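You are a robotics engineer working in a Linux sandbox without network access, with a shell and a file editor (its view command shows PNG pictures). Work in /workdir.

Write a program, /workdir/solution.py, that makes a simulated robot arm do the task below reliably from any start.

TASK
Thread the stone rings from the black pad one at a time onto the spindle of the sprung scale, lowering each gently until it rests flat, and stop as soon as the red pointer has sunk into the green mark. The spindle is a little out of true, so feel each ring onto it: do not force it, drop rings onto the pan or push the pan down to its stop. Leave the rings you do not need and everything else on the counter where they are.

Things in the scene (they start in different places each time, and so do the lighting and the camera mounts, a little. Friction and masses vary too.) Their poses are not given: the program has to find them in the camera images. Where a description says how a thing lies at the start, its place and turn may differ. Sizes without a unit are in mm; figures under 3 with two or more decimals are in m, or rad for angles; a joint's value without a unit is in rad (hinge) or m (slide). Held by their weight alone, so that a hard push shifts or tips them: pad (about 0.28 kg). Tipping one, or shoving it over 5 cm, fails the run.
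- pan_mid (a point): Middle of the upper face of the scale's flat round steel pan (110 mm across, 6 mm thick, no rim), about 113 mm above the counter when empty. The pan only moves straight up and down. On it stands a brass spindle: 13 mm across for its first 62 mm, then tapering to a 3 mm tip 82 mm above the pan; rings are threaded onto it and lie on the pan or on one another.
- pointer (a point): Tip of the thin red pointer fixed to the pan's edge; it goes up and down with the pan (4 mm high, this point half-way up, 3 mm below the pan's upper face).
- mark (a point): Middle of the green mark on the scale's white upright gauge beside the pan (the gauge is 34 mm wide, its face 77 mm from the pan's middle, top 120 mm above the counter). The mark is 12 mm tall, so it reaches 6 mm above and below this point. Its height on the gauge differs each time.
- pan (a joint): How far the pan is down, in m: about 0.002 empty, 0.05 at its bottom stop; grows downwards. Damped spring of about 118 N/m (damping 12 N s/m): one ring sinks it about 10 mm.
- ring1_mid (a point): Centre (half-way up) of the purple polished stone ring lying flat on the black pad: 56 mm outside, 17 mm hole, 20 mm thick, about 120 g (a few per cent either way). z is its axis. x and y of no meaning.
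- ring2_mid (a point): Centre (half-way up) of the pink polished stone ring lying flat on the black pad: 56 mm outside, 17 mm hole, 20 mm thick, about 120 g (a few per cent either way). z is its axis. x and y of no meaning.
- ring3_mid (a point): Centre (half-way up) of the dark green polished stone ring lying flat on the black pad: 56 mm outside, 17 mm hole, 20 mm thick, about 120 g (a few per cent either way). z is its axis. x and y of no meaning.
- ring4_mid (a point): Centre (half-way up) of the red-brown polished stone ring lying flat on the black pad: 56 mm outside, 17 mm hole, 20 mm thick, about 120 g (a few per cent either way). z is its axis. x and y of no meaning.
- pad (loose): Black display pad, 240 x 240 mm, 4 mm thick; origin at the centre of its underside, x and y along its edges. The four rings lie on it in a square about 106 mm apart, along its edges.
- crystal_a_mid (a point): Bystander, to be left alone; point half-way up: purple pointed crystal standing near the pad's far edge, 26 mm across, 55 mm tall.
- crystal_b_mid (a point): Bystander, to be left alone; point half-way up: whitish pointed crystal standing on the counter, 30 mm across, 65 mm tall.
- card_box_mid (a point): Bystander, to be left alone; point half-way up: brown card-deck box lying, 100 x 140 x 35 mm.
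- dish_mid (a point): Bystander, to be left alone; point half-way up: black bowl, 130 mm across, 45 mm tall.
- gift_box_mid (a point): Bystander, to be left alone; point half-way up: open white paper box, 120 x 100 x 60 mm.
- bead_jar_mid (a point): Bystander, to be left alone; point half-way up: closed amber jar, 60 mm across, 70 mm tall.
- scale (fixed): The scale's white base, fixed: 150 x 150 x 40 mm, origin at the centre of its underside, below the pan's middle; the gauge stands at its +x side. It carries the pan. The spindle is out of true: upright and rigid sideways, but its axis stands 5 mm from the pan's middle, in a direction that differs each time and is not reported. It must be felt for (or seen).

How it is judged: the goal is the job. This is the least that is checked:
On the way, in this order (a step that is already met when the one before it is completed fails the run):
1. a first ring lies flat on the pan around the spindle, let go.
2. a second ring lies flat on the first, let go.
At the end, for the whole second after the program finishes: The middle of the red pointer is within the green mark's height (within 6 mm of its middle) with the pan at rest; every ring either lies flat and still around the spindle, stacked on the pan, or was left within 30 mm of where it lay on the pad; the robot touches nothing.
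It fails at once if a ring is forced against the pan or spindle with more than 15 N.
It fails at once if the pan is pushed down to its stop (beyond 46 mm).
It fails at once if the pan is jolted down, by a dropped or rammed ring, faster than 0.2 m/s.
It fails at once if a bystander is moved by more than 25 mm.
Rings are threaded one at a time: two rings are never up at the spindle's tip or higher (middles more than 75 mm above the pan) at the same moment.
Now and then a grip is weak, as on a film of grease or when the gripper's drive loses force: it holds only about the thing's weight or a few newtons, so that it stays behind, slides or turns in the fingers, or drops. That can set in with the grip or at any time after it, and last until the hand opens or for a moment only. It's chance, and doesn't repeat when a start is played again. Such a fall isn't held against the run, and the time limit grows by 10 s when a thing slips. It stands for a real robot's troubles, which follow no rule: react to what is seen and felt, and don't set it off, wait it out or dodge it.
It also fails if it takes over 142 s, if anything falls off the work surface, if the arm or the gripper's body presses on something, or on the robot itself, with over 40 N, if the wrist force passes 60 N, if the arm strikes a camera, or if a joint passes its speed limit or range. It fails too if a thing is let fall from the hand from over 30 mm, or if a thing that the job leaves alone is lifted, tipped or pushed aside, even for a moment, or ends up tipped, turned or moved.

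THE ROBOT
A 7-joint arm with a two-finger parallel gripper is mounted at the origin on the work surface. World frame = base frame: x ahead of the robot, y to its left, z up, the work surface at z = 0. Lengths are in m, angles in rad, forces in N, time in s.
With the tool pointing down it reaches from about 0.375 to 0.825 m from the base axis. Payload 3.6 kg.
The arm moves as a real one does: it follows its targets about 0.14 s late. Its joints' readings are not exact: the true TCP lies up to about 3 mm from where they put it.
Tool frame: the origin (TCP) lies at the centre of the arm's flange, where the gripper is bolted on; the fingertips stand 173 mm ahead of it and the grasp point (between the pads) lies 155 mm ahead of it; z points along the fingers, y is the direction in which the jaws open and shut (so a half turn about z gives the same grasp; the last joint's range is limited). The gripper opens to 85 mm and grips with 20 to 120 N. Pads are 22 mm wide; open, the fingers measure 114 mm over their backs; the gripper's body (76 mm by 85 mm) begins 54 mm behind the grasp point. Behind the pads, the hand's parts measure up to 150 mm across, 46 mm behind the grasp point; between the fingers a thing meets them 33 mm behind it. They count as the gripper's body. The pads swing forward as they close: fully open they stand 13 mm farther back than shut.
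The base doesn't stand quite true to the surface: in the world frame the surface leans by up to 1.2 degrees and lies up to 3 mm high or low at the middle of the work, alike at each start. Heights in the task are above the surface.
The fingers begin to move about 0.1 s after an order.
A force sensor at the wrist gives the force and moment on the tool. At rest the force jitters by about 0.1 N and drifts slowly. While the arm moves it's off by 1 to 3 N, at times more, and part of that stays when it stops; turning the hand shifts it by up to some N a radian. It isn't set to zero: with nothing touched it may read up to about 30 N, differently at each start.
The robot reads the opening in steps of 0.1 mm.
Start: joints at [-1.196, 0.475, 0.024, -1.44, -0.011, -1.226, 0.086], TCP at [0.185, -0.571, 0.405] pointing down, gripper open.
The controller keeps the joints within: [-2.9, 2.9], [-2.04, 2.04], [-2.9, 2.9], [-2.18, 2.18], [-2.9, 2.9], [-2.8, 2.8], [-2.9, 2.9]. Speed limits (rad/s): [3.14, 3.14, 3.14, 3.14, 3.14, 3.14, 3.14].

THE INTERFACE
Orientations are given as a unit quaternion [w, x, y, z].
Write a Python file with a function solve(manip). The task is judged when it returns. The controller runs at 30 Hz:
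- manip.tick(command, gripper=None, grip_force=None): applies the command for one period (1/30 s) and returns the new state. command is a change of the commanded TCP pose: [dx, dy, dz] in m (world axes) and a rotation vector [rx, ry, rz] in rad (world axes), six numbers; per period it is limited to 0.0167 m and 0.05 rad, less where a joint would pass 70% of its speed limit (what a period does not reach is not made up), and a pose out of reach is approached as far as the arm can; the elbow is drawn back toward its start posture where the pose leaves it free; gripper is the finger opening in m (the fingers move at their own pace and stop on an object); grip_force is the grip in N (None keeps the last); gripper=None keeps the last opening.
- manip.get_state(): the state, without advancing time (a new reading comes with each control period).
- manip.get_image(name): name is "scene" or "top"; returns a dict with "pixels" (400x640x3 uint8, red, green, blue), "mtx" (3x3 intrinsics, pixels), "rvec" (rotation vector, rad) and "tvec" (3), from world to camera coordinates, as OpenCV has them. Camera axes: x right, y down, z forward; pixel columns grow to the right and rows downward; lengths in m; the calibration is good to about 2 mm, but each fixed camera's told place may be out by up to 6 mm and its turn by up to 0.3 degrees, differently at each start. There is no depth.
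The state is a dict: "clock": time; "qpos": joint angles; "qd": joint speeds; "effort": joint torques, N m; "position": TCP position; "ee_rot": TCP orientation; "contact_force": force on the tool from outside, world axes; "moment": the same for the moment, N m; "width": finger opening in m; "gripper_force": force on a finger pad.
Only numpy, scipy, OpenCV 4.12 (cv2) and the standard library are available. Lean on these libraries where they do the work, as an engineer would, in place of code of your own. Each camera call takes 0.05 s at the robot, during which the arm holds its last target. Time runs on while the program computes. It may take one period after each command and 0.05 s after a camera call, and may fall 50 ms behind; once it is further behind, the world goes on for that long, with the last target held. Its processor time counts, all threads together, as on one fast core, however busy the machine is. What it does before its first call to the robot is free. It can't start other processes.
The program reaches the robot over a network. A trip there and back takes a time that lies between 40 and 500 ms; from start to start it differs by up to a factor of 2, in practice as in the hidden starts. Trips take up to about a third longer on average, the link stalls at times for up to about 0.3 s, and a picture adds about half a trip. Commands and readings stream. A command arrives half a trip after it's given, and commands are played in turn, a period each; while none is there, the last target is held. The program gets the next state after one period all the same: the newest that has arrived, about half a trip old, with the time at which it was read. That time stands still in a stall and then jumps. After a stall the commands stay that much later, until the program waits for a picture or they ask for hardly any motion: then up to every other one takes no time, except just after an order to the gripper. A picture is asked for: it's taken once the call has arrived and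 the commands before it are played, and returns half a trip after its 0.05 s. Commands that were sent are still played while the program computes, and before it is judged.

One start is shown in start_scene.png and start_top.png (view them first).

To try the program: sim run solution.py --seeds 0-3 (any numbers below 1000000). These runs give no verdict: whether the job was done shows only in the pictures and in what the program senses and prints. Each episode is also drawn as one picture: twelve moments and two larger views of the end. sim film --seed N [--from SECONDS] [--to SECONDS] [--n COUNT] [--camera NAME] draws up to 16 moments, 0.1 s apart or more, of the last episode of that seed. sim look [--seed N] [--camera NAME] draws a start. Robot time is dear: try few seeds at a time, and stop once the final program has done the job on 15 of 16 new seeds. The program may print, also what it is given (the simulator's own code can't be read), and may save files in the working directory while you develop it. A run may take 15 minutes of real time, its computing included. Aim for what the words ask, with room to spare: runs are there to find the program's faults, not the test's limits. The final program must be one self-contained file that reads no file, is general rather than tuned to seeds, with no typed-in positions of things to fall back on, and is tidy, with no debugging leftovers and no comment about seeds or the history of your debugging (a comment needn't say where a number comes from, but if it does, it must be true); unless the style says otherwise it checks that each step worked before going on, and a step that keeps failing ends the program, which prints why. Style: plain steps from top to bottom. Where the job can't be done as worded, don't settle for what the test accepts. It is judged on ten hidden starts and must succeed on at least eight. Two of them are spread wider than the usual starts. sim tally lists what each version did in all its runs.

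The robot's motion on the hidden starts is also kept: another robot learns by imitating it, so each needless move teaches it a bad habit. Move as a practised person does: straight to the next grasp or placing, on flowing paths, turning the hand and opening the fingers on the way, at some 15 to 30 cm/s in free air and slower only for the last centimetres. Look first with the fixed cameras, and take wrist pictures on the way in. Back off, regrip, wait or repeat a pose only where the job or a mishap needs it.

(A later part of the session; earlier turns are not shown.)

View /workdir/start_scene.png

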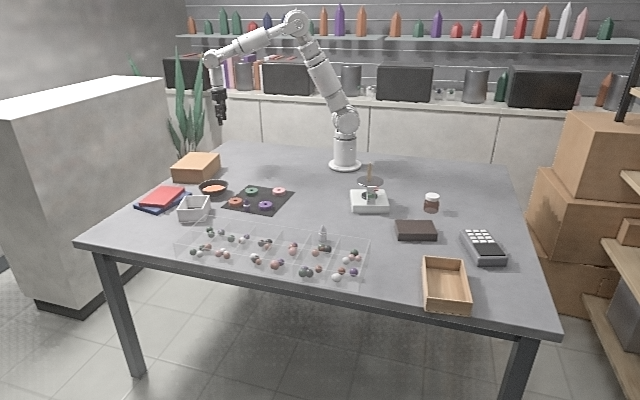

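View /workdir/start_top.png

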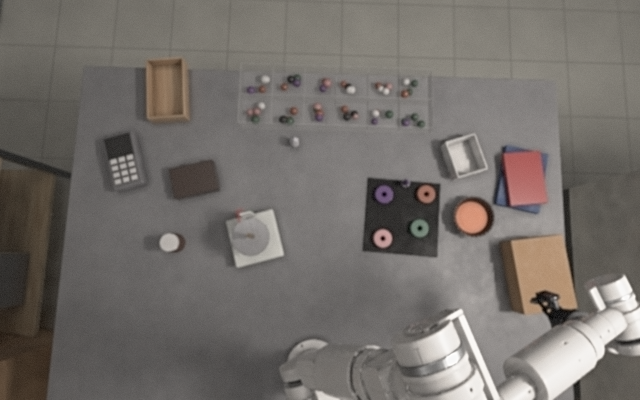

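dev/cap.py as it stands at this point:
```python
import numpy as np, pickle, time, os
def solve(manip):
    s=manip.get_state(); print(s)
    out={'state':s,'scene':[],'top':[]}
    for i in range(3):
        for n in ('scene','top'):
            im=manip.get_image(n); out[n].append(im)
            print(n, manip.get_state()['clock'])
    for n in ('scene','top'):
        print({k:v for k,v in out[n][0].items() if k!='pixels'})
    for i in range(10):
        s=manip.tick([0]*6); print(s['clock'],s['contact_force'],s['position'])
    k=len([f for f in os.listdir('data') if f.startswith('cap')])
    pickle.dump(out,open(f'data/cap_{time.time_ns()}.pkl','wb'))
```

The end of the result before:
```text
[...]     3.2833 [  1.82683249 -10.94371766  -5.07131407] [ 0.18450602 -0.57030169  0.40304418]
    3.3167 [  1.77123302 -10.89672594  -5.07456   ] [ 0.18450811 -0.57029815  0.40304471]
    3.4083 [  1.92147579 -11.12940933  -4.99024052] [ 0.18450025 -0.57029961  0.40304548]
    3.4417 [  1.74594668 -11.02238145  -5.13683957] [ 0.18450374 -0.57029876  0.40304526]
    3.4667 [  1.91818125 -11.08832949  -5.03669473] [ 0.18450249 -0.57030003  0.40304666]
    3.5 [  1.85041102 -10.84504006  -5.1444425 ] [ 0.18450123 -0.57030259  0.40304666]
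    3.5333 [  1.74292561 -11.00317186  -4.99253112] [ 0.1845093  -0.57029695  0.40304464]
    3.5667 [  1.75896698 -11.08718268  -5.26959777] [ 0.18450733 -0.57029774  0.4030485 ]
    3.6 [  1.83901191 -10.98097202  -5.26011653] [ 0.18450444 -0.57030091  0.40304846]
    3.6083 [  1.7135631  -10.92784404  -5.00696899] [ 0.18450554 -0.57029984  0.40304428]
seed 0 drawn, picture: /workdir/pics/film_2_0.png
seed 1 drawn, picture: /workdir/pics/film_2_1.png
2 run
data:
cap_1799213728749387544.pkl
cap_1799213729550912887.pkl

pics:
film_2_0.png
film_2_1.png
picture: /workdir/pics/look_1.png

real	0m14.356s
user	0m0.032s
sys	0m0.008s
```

```bash
cd /workdir; python3 -c "
import cv2,pickle,glob,numpy as np
print(cv2.imread('pics/look_1.png').shape, cv2.imread('pics/film_2_0.png').shape)
for f in sorted(glob.glob('data/cap*')):
    d=pickle.load(open(f,'rb'))
    for n in ('scene','top'):
        c=d[n][0];R=cv2.Rodrigues(c['rvec'])[0];print(n,-R.T@c['tvec'],R[2], np.std(d[n][0]['pixels'].astype(float)-d[n][1]['pixels'])/1.41, d[n][0]['pixels'].mean(),d[n][1]['pixels'].mean(),d[n][2]['pixels'].mean())
"
```

View /workdir/pics/film_2_1.png

View /workdir/pics/look_1.png

```text
(400, 640, 3) (1125, 1200, 3)
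scene [1.83667429 0.4287784  0.76432142] [-0.85995865 -0.26653342 -0.43523679] 1.7610916993767605 130.77334635416668 130.77182682291667 130.77353776041667
top [0.34009235 0.00878881 1.28896415] [ 0.13993091 -0.01107146 -0.99009937] 1.8888026429404523 117.00474739583333 116.99904947916667 117.00102213541666
scene [1.83922091 0.40704002 0.72611256] [-0.87081513 -0.25140745 -0.42246337] 1.692265890407833 140.86653125 140.86596484375 140.86669401041667
top [0.32272213 0.01953999 1.31004556] [ 0.14815591 -0.00739115 -0.9889364 ] 1.8391964681114674 122.240765625 122.24089583333334 122.24508203125
```

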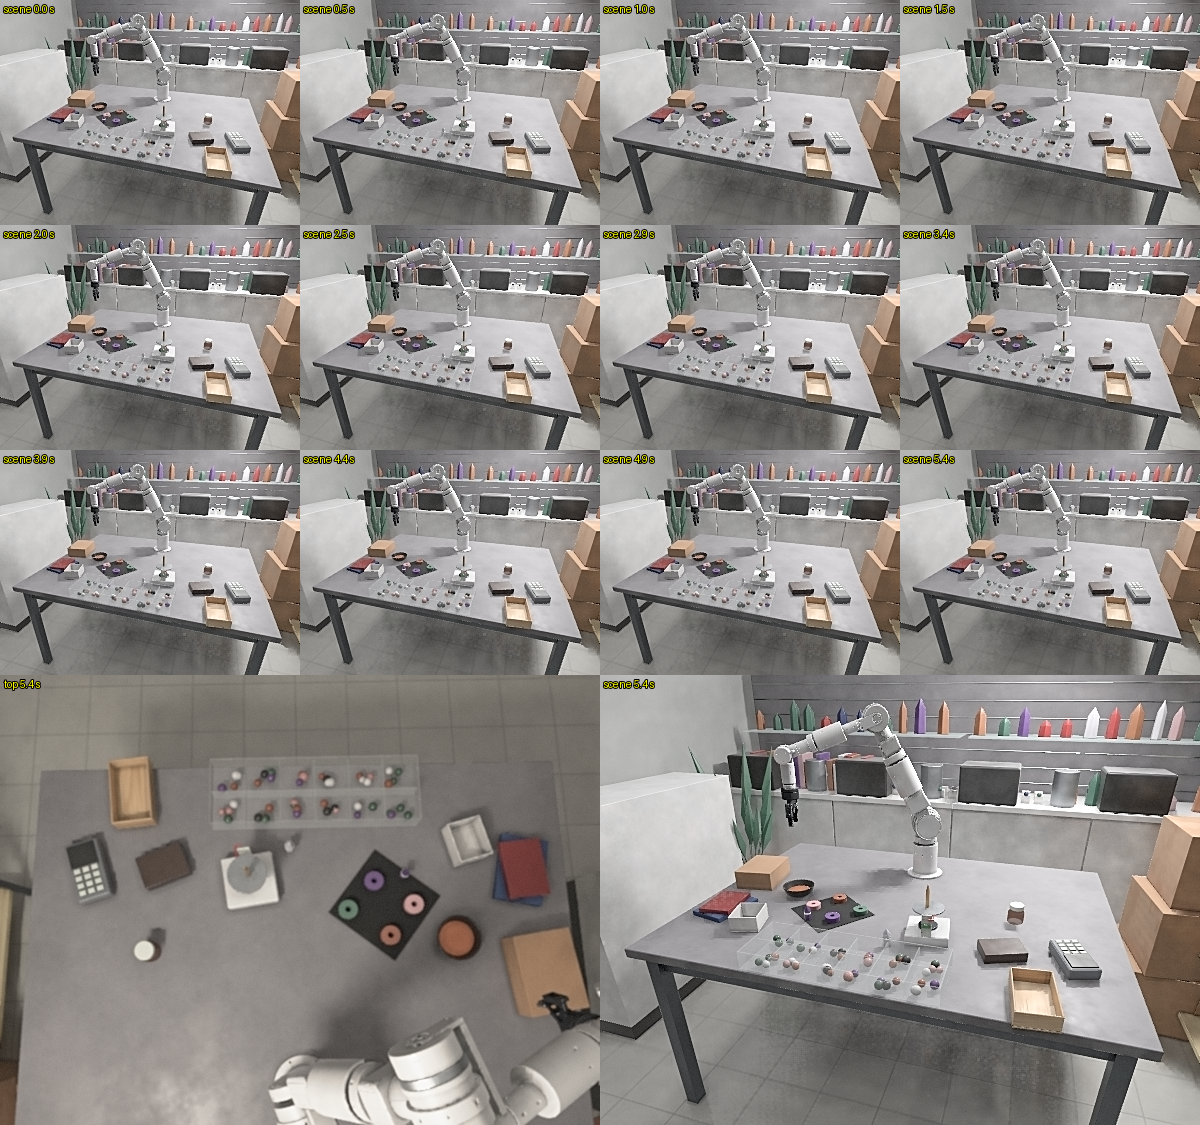

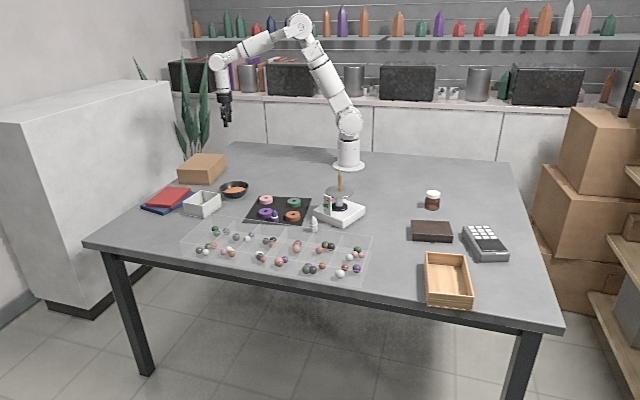

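```bash
cd /workdir; cat > dev/cap.py <<'E'
import numpy as np, pickle, time, os
def solve(manip):
    out={'state':manip.get_state(),'scene':[],'top':[]}
    for n in ('scene','top'):
        out[n].append(manip.get_image(n))
    f=f'data/cap_{time.time_ns()}.pkl'
    print(f, manip.get_state()['clock'])
    pickle.dump(out,open(f,'wb'))
E
mv data/cap_1799213728749387544.pkl data/s0.pkl; mv data/cap_1799213729550912887.pkl data/s1.pkl
sim run dev/cap.py --seeds 2-19 > /tmp/o.txt; grep -v peaks /tmp/o.txt | head -20
python3 - <<'E'
import re,os
t=open('/tmp/o.txt').read()
for s,f,c in re.findall(r'seed (\d+): ran.*?(data/cap_\d+\.pkl) (\S+)',t,re.S):
    os.rename(f,f'data/s{s}.pkl'); print(s,c)
import pickle; print(pickle.load(open('data/s0.pkl','rb'))['top'][0]['tvec'])
E
```

```text
seed 2: ran (2.76 s)
  printed:
    data/cap_1799213765988948561.pkl 1.25
seed 3: ran (2.67 s)
  printed:
    data/cap_1799213766531693724.pkl 1.1333
seed 4: ran (2.77 s)
  printed:
    data/cap_1799213766592835493.pkl 1.275
seed 5: ran (2.87 s)
  printed:
    data/cap_1799213766642164021.pkl 1.3333
seed 6: ran (2.27 s)
  printed:
    data/cap_1799213773821649993.pkl 0.8417
seed 7: ran (2.51 s)
  printed:
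    data/cap_1799213774378098811.pkl 1.0333
seed 8: ran (2.57 s)
  printed:
2 1.25
3 1.1333
4 1.275
5 1.3333
6 0.8417
7 1.0333
8 1.0667
9 0.9667
10 0.9083
11 0.875
12 1.1417
13 0.925
14 0.8417
15 1.3
16 1.0667
17 1.075
18 1.0083
19 0.8417
[-0.00182075  0.51714205  1.22871047]
```

```bash
cd /workdir; cat > dev/mont.py <<'E'
import cv2,pickle,numpy as np
T=[];S=[]
for s in range(20):
    d=pickle.load(open(f'data/s{s}.pkl','rb'))
    t=d['top'][0]['pixels'][100:310,150:510,::-1].copy(); cv2.putText(t,str(s),(2,12),0,.5,(0,255,255));T.append(t)
    t=d['scene'][0]['pixels'][140:260,190:450,::-1].copy();t=cv2.resize(t,None,fx=1.8,fy=1.8,interpolation=cv2.INTER_CUBIC); cv2.putText(t,str(s),(2,12),0,.5,(0,255,255));S.append(t)
g=lambda L,n:np.vstack([np.hstack(L[i:i+n]) for i in range(0,len(L),n)])
cv2.imwrite('/tmp/top.png',g(T,4));cv2.imwrite('/tmp/scene.png',g(S,4))
E
python3 dev/mont.py
```

View /tmp/top.png

View /tmp/scene.png

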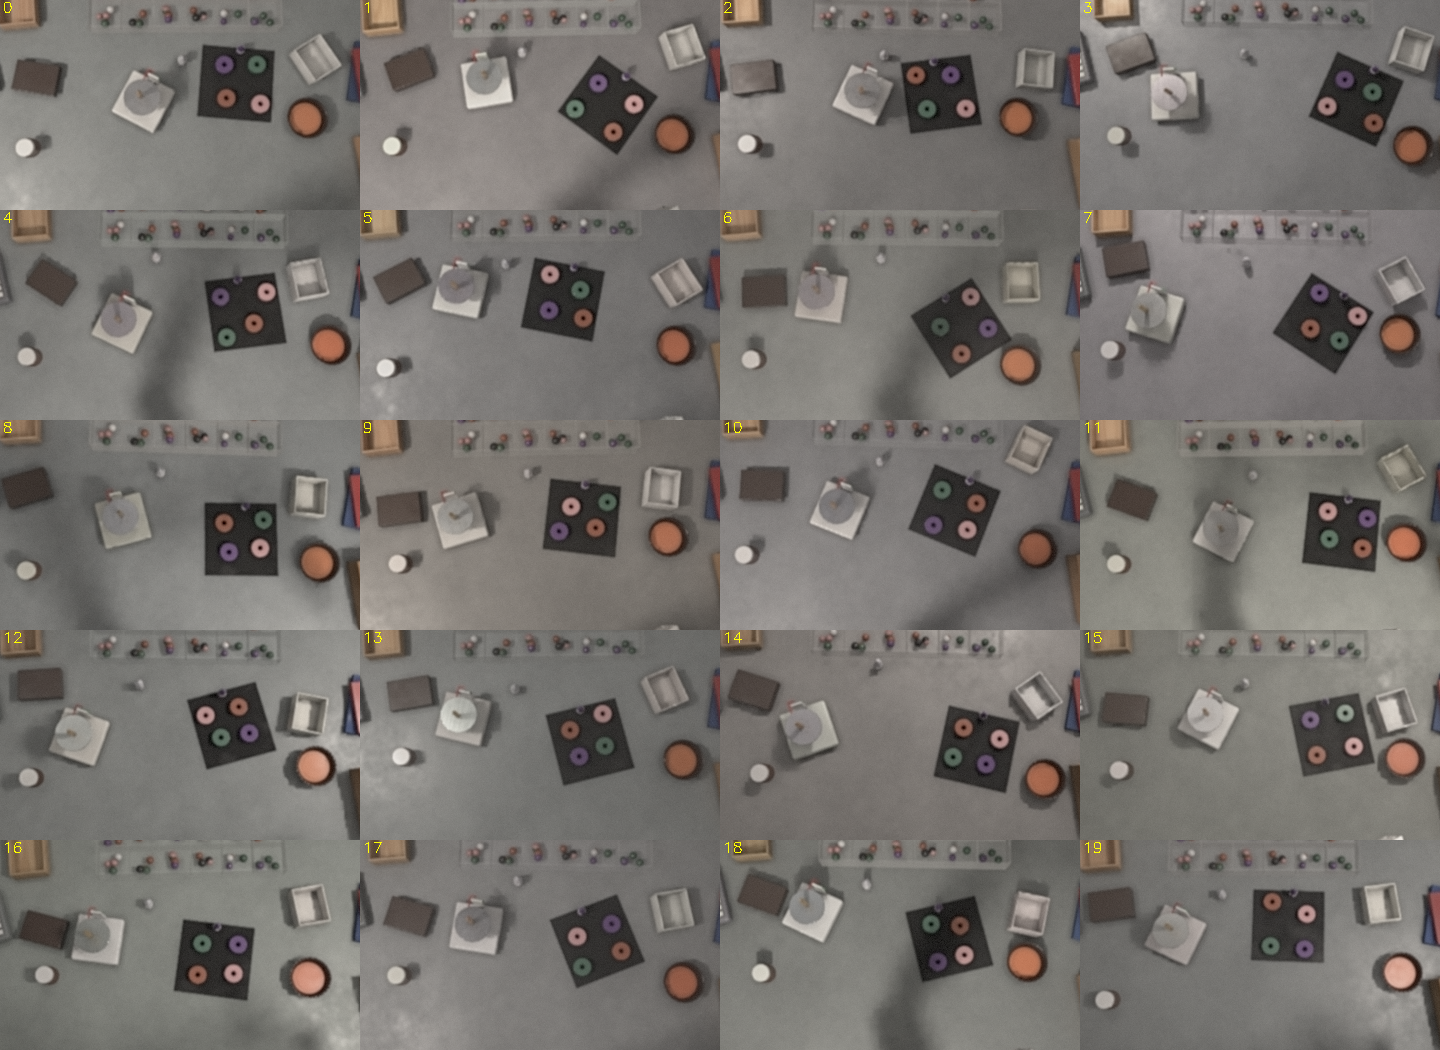

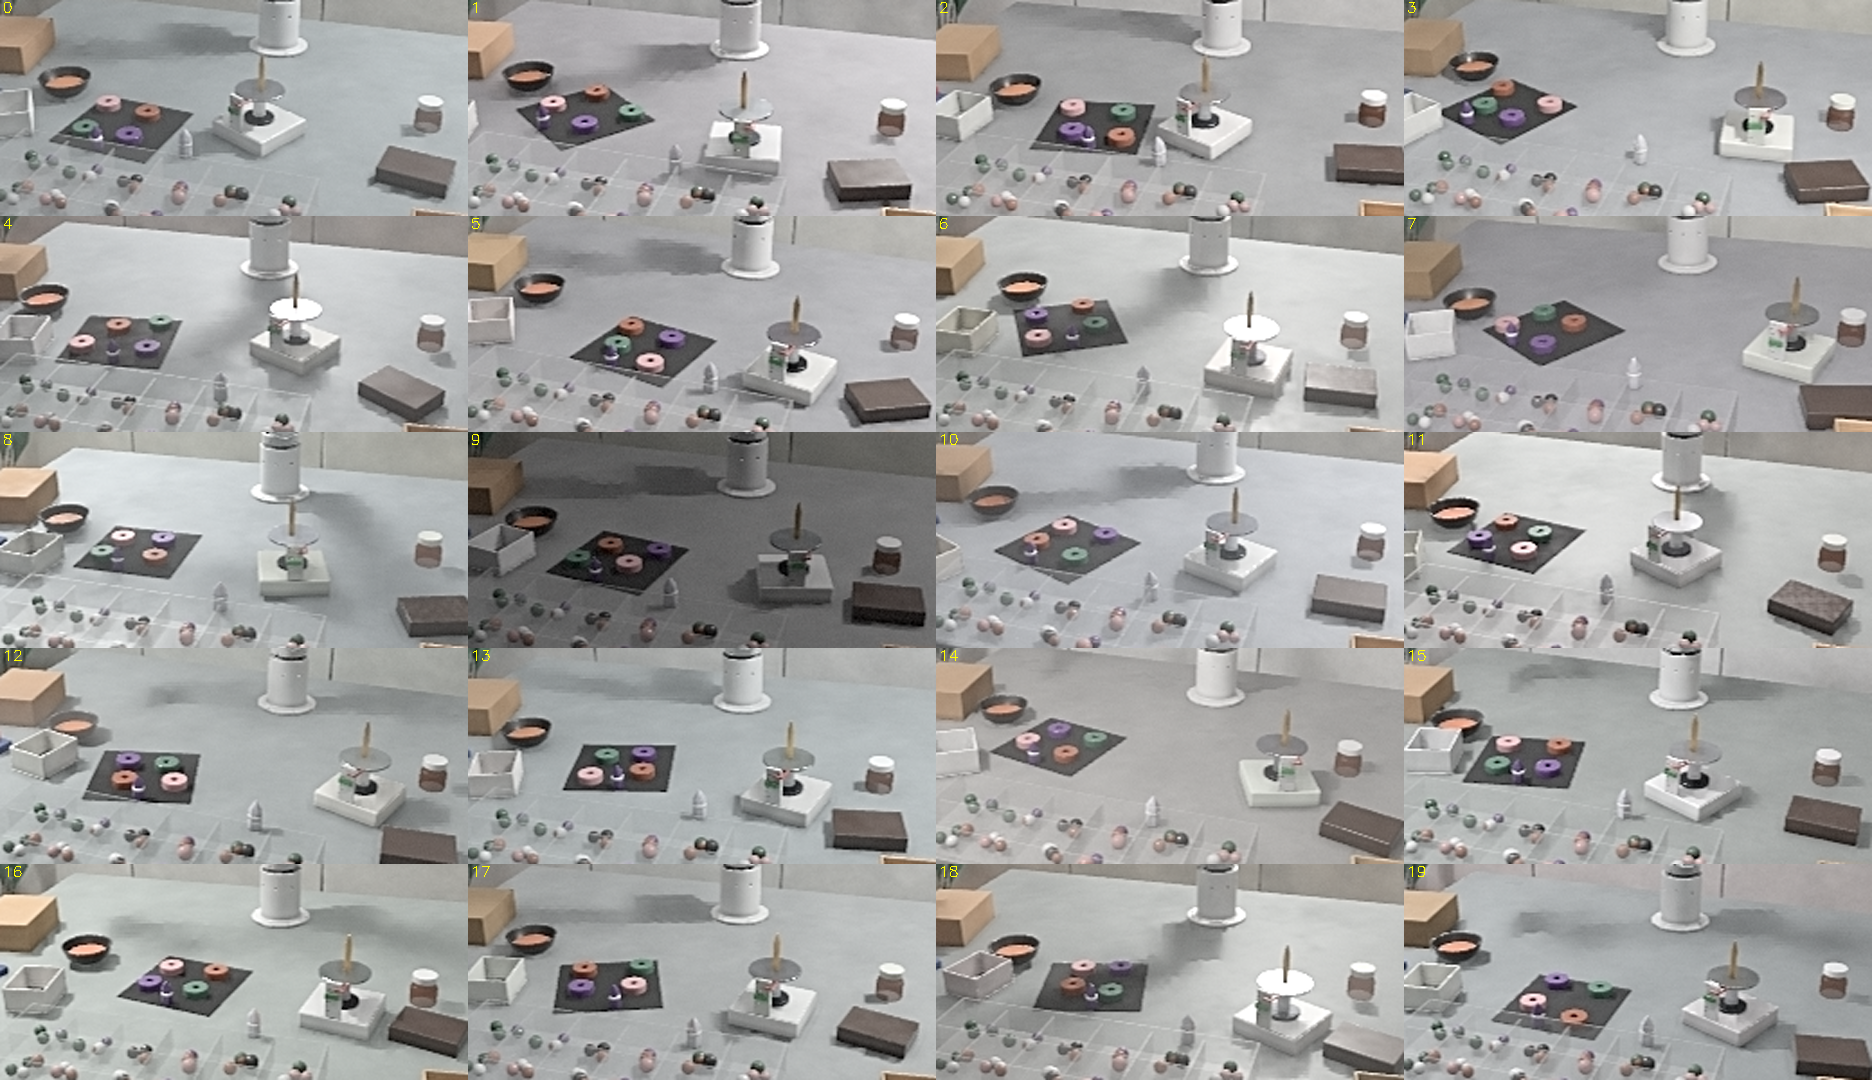

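```bash
cd /workdir; cat > dev/mont2.py <<'E'
import cv2,pickle,numpy as np
T=[];S=[]
# rough pan centres in montage coords
P=[(145,97),(485,76),(861,90),(1169,92),(118,320),(457,283),(817,291),(1148,310),(121,516),(455,516),(836,503),(1222,527),(73,732),(458,714),(803,724),(1205,714),(92,933),(472,920),(808,902),(1172,928)]
for s in range(20):
    d=pickle.load(open(f'data/s{s}.pkl','rb'))
    u,v=P[s][0]%360+150,P[s][1]%210+100
    c=d['top'][0];R=cv2.Rodrigues(c['rvec'])[0];o=-R.T@c['tvec'];r=R.T@np.linalg.inv(c['mtx'])@[u,v,1];p=o+r*(0.113-o[2])/r[2]
    print(s,p)
    t=c['pixels'][v-36:v+36,u-36:u+36,::-1];t=cv2.resize(t,None,fx=5,fy=5,interpolation=cv2.INTER_CUBIC); cv2.putText(t,str(s),(2,12),0,.5,(0,255,255));T.append(t)
    c=d['scene'][0];u,v=cv2.projectPoints(p[None],c['rvec'],c['tvec'],c['mtx'],None)[0].ravel().astype(int)
    t=c['pixels'][v-25:v+35,u-26:u+26,::-1];t=cv2.resize(t,None,fx=7,fy=7,interpolation=cv2.INTER_NEAREST); cv2.putText(t,str(s),(2,12),0,.5,(0,255,255));S.append(t)
g=lambda L,n:np.vstack([np.hstack(L[i:i+n]) for i in range(0,len(L),n)])
cv2.imwrite('/tmp/top.png',g(T,5));cv2.imwrite('/tmp/scene.png',g(S,5))
E
python3 dev/mont2.py
```

View /tmp/top.png

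View /tmp/scene.png

```text
0 [0.51562487 0.07340427 0.113     ]
1 [0.57844403 0.14986016 0.113     ]
2 [0.53810215 0.09046951 0.113     ]
3 [0.50549309 0.27015183 0.113     ]
4 [0.47361909 0.17444899 0.113     ]
5 [0.58002602 0.22155412 0.113     ]
6 [0.56381603 0.2169083  0.113     ]
7 [0.49188113 0.32652929 0.113     ]
8 [0.51202351 0.14008747 0.113     ]
9 [0.53143071 0.23344796 0.113     ]
10 [0.53155564 0.1613369  0.113     ]
11 [0.47981817 0.10572743 0.113     ]
12 [0.49578516 0.2921863  0.113     ]
13 [0.55344664 0.23031567 0.113     ]
14 [0.49551442 0.26426409 0.113     ]
15 [0.53795135 0.16279214 0.113     ]
16 [0.53966005 0.25199877 0.113     ]
17 [0.54808609 0.20438524 0.113     ]
18 [0.59454465 0.27489621 0.113     ]
19 [0.55019955 0.23680882 0.113     ]
```

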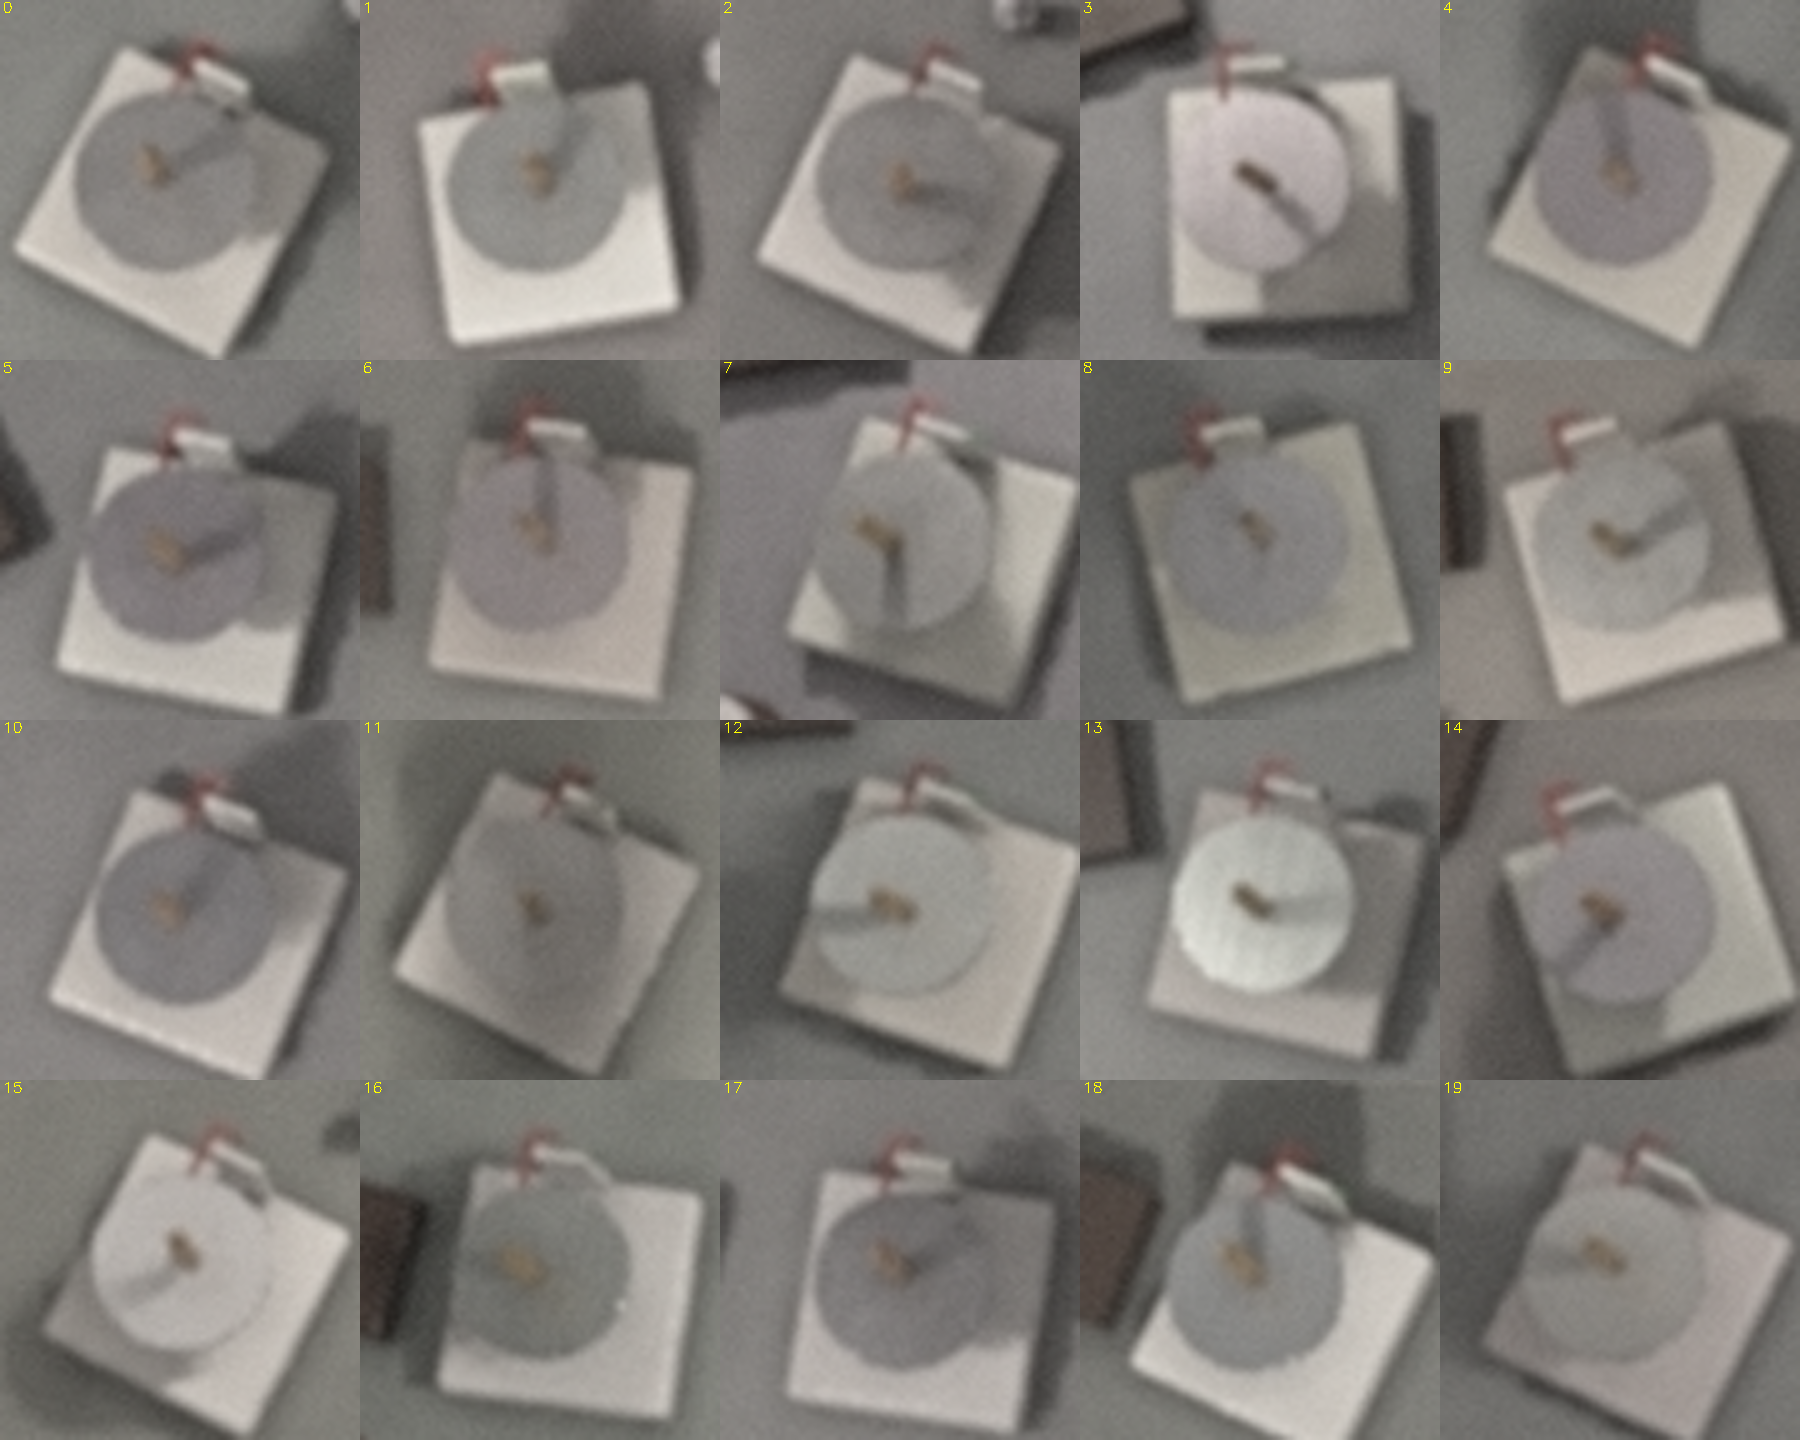

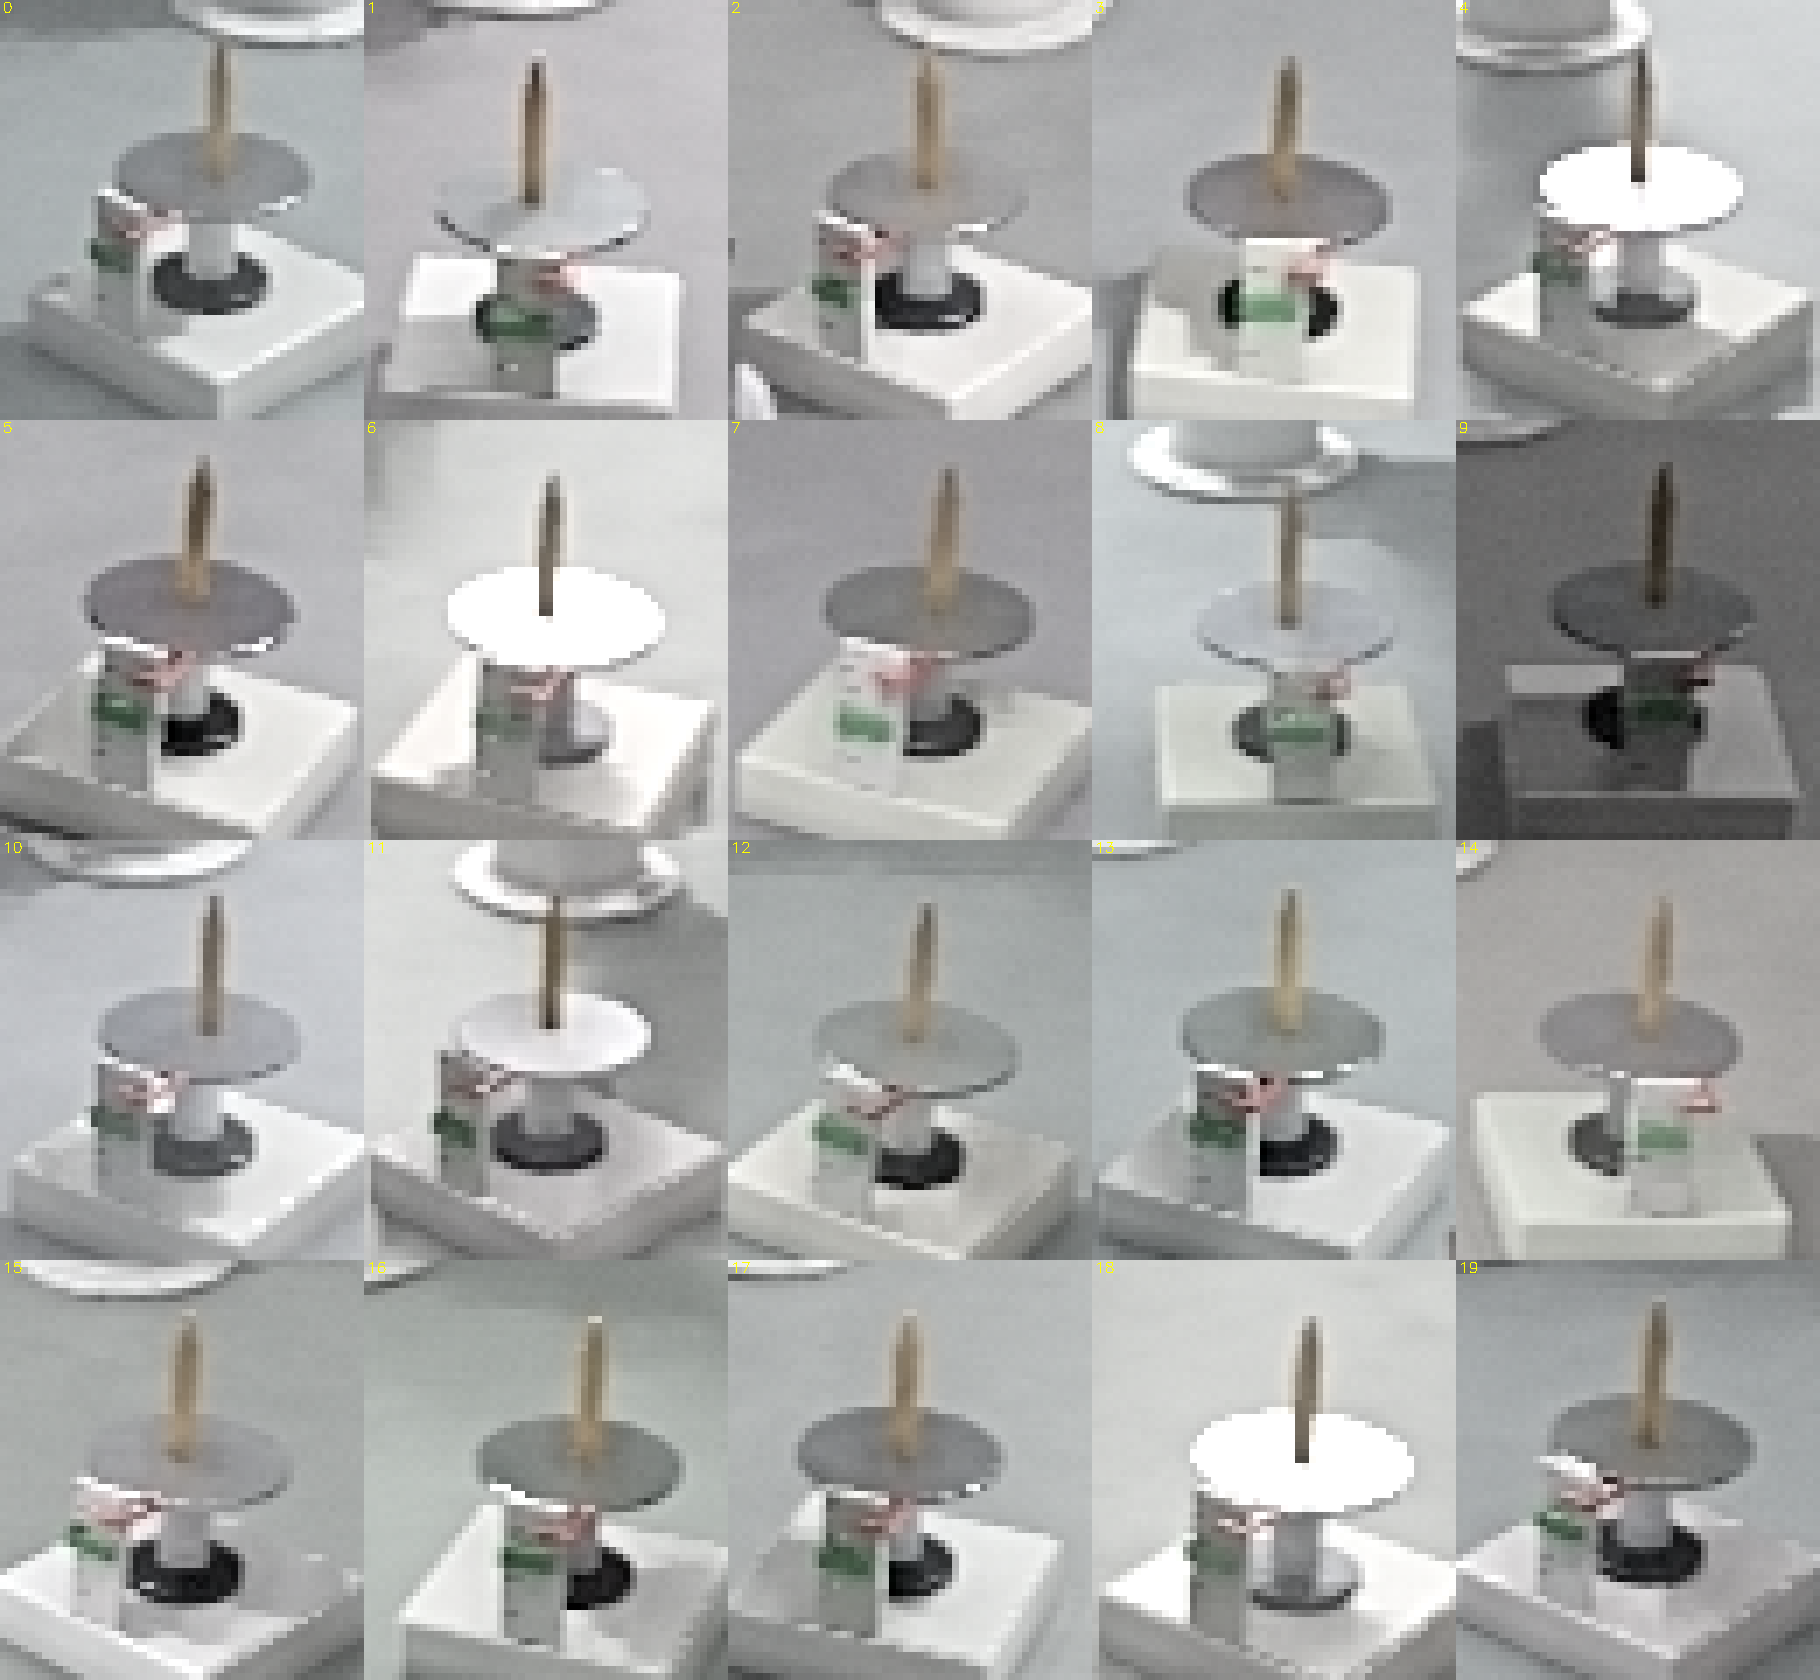

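```bash
cd /workdir; cat > dev/chroma.py <<'E'
import cv2,pickle,numpy as np
P=[(.5156,.0734),(.5784,.1499),(.5381,.0905),(.5055,.2702),(.4736,.1744),(.58,.2216),(.5638,.2169),(.4919,.3265),(.512,.14),(.5314,.2334),(.5316,.1613),(.4798,.1057),(.4958,.2922),(.5534,.2303),(.4955,.2643),(.538,.1628),(.5397,.252),(.548,.2044),(.5945,.2749),(.5502,.2368)]
rows=[]
for s in (0,3,4,6,9,12,18):
    d=pickle.load(open(f'data/s{s}.pkl','rb'));r=[]
    for n in ('top','scene'):
        c=d[n][0];u,v=cv2.projectPoints(np.array([[*P[s],.113]]),c['rvec'],c['tvec'],c['mtx'],None)[0].ravel().astype(int)
        t=c['pixels'][v-30:v+30,u-26:u+26].astype(np.float32)
        y=cv2.cvtColor(t/255,cv2.COLOR_RGB2YCrCb)
        for ch in (y[...,0],(y[...,1]-.5)*5+.5,(y[...,2]-.5)*-5+.5):
            r.append(cv2.resize(np.clip(ch*255,0,255).astype(np.uint8),None,fx=5,fy=5,interpolation=cv2.INTER_NEAREST))
    rows.append(np.hstack(r))
cv2.imwrite('/tmp/a.png',np.vstack(rows))
E
python3 dev/chroma.py; python3 -c "import matplotlib; print(matplotlib.__version__)"
```

View /tmp/a.png

```text
Traceback (most recent call last):
  File "<string>", line 1, in <module>
    import matplotlib; print(matplotlib.__version__)
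    ^^^^^^^^^^^^^^^^^
ModuleNotFoundError: No module named 'matplotlib'
```

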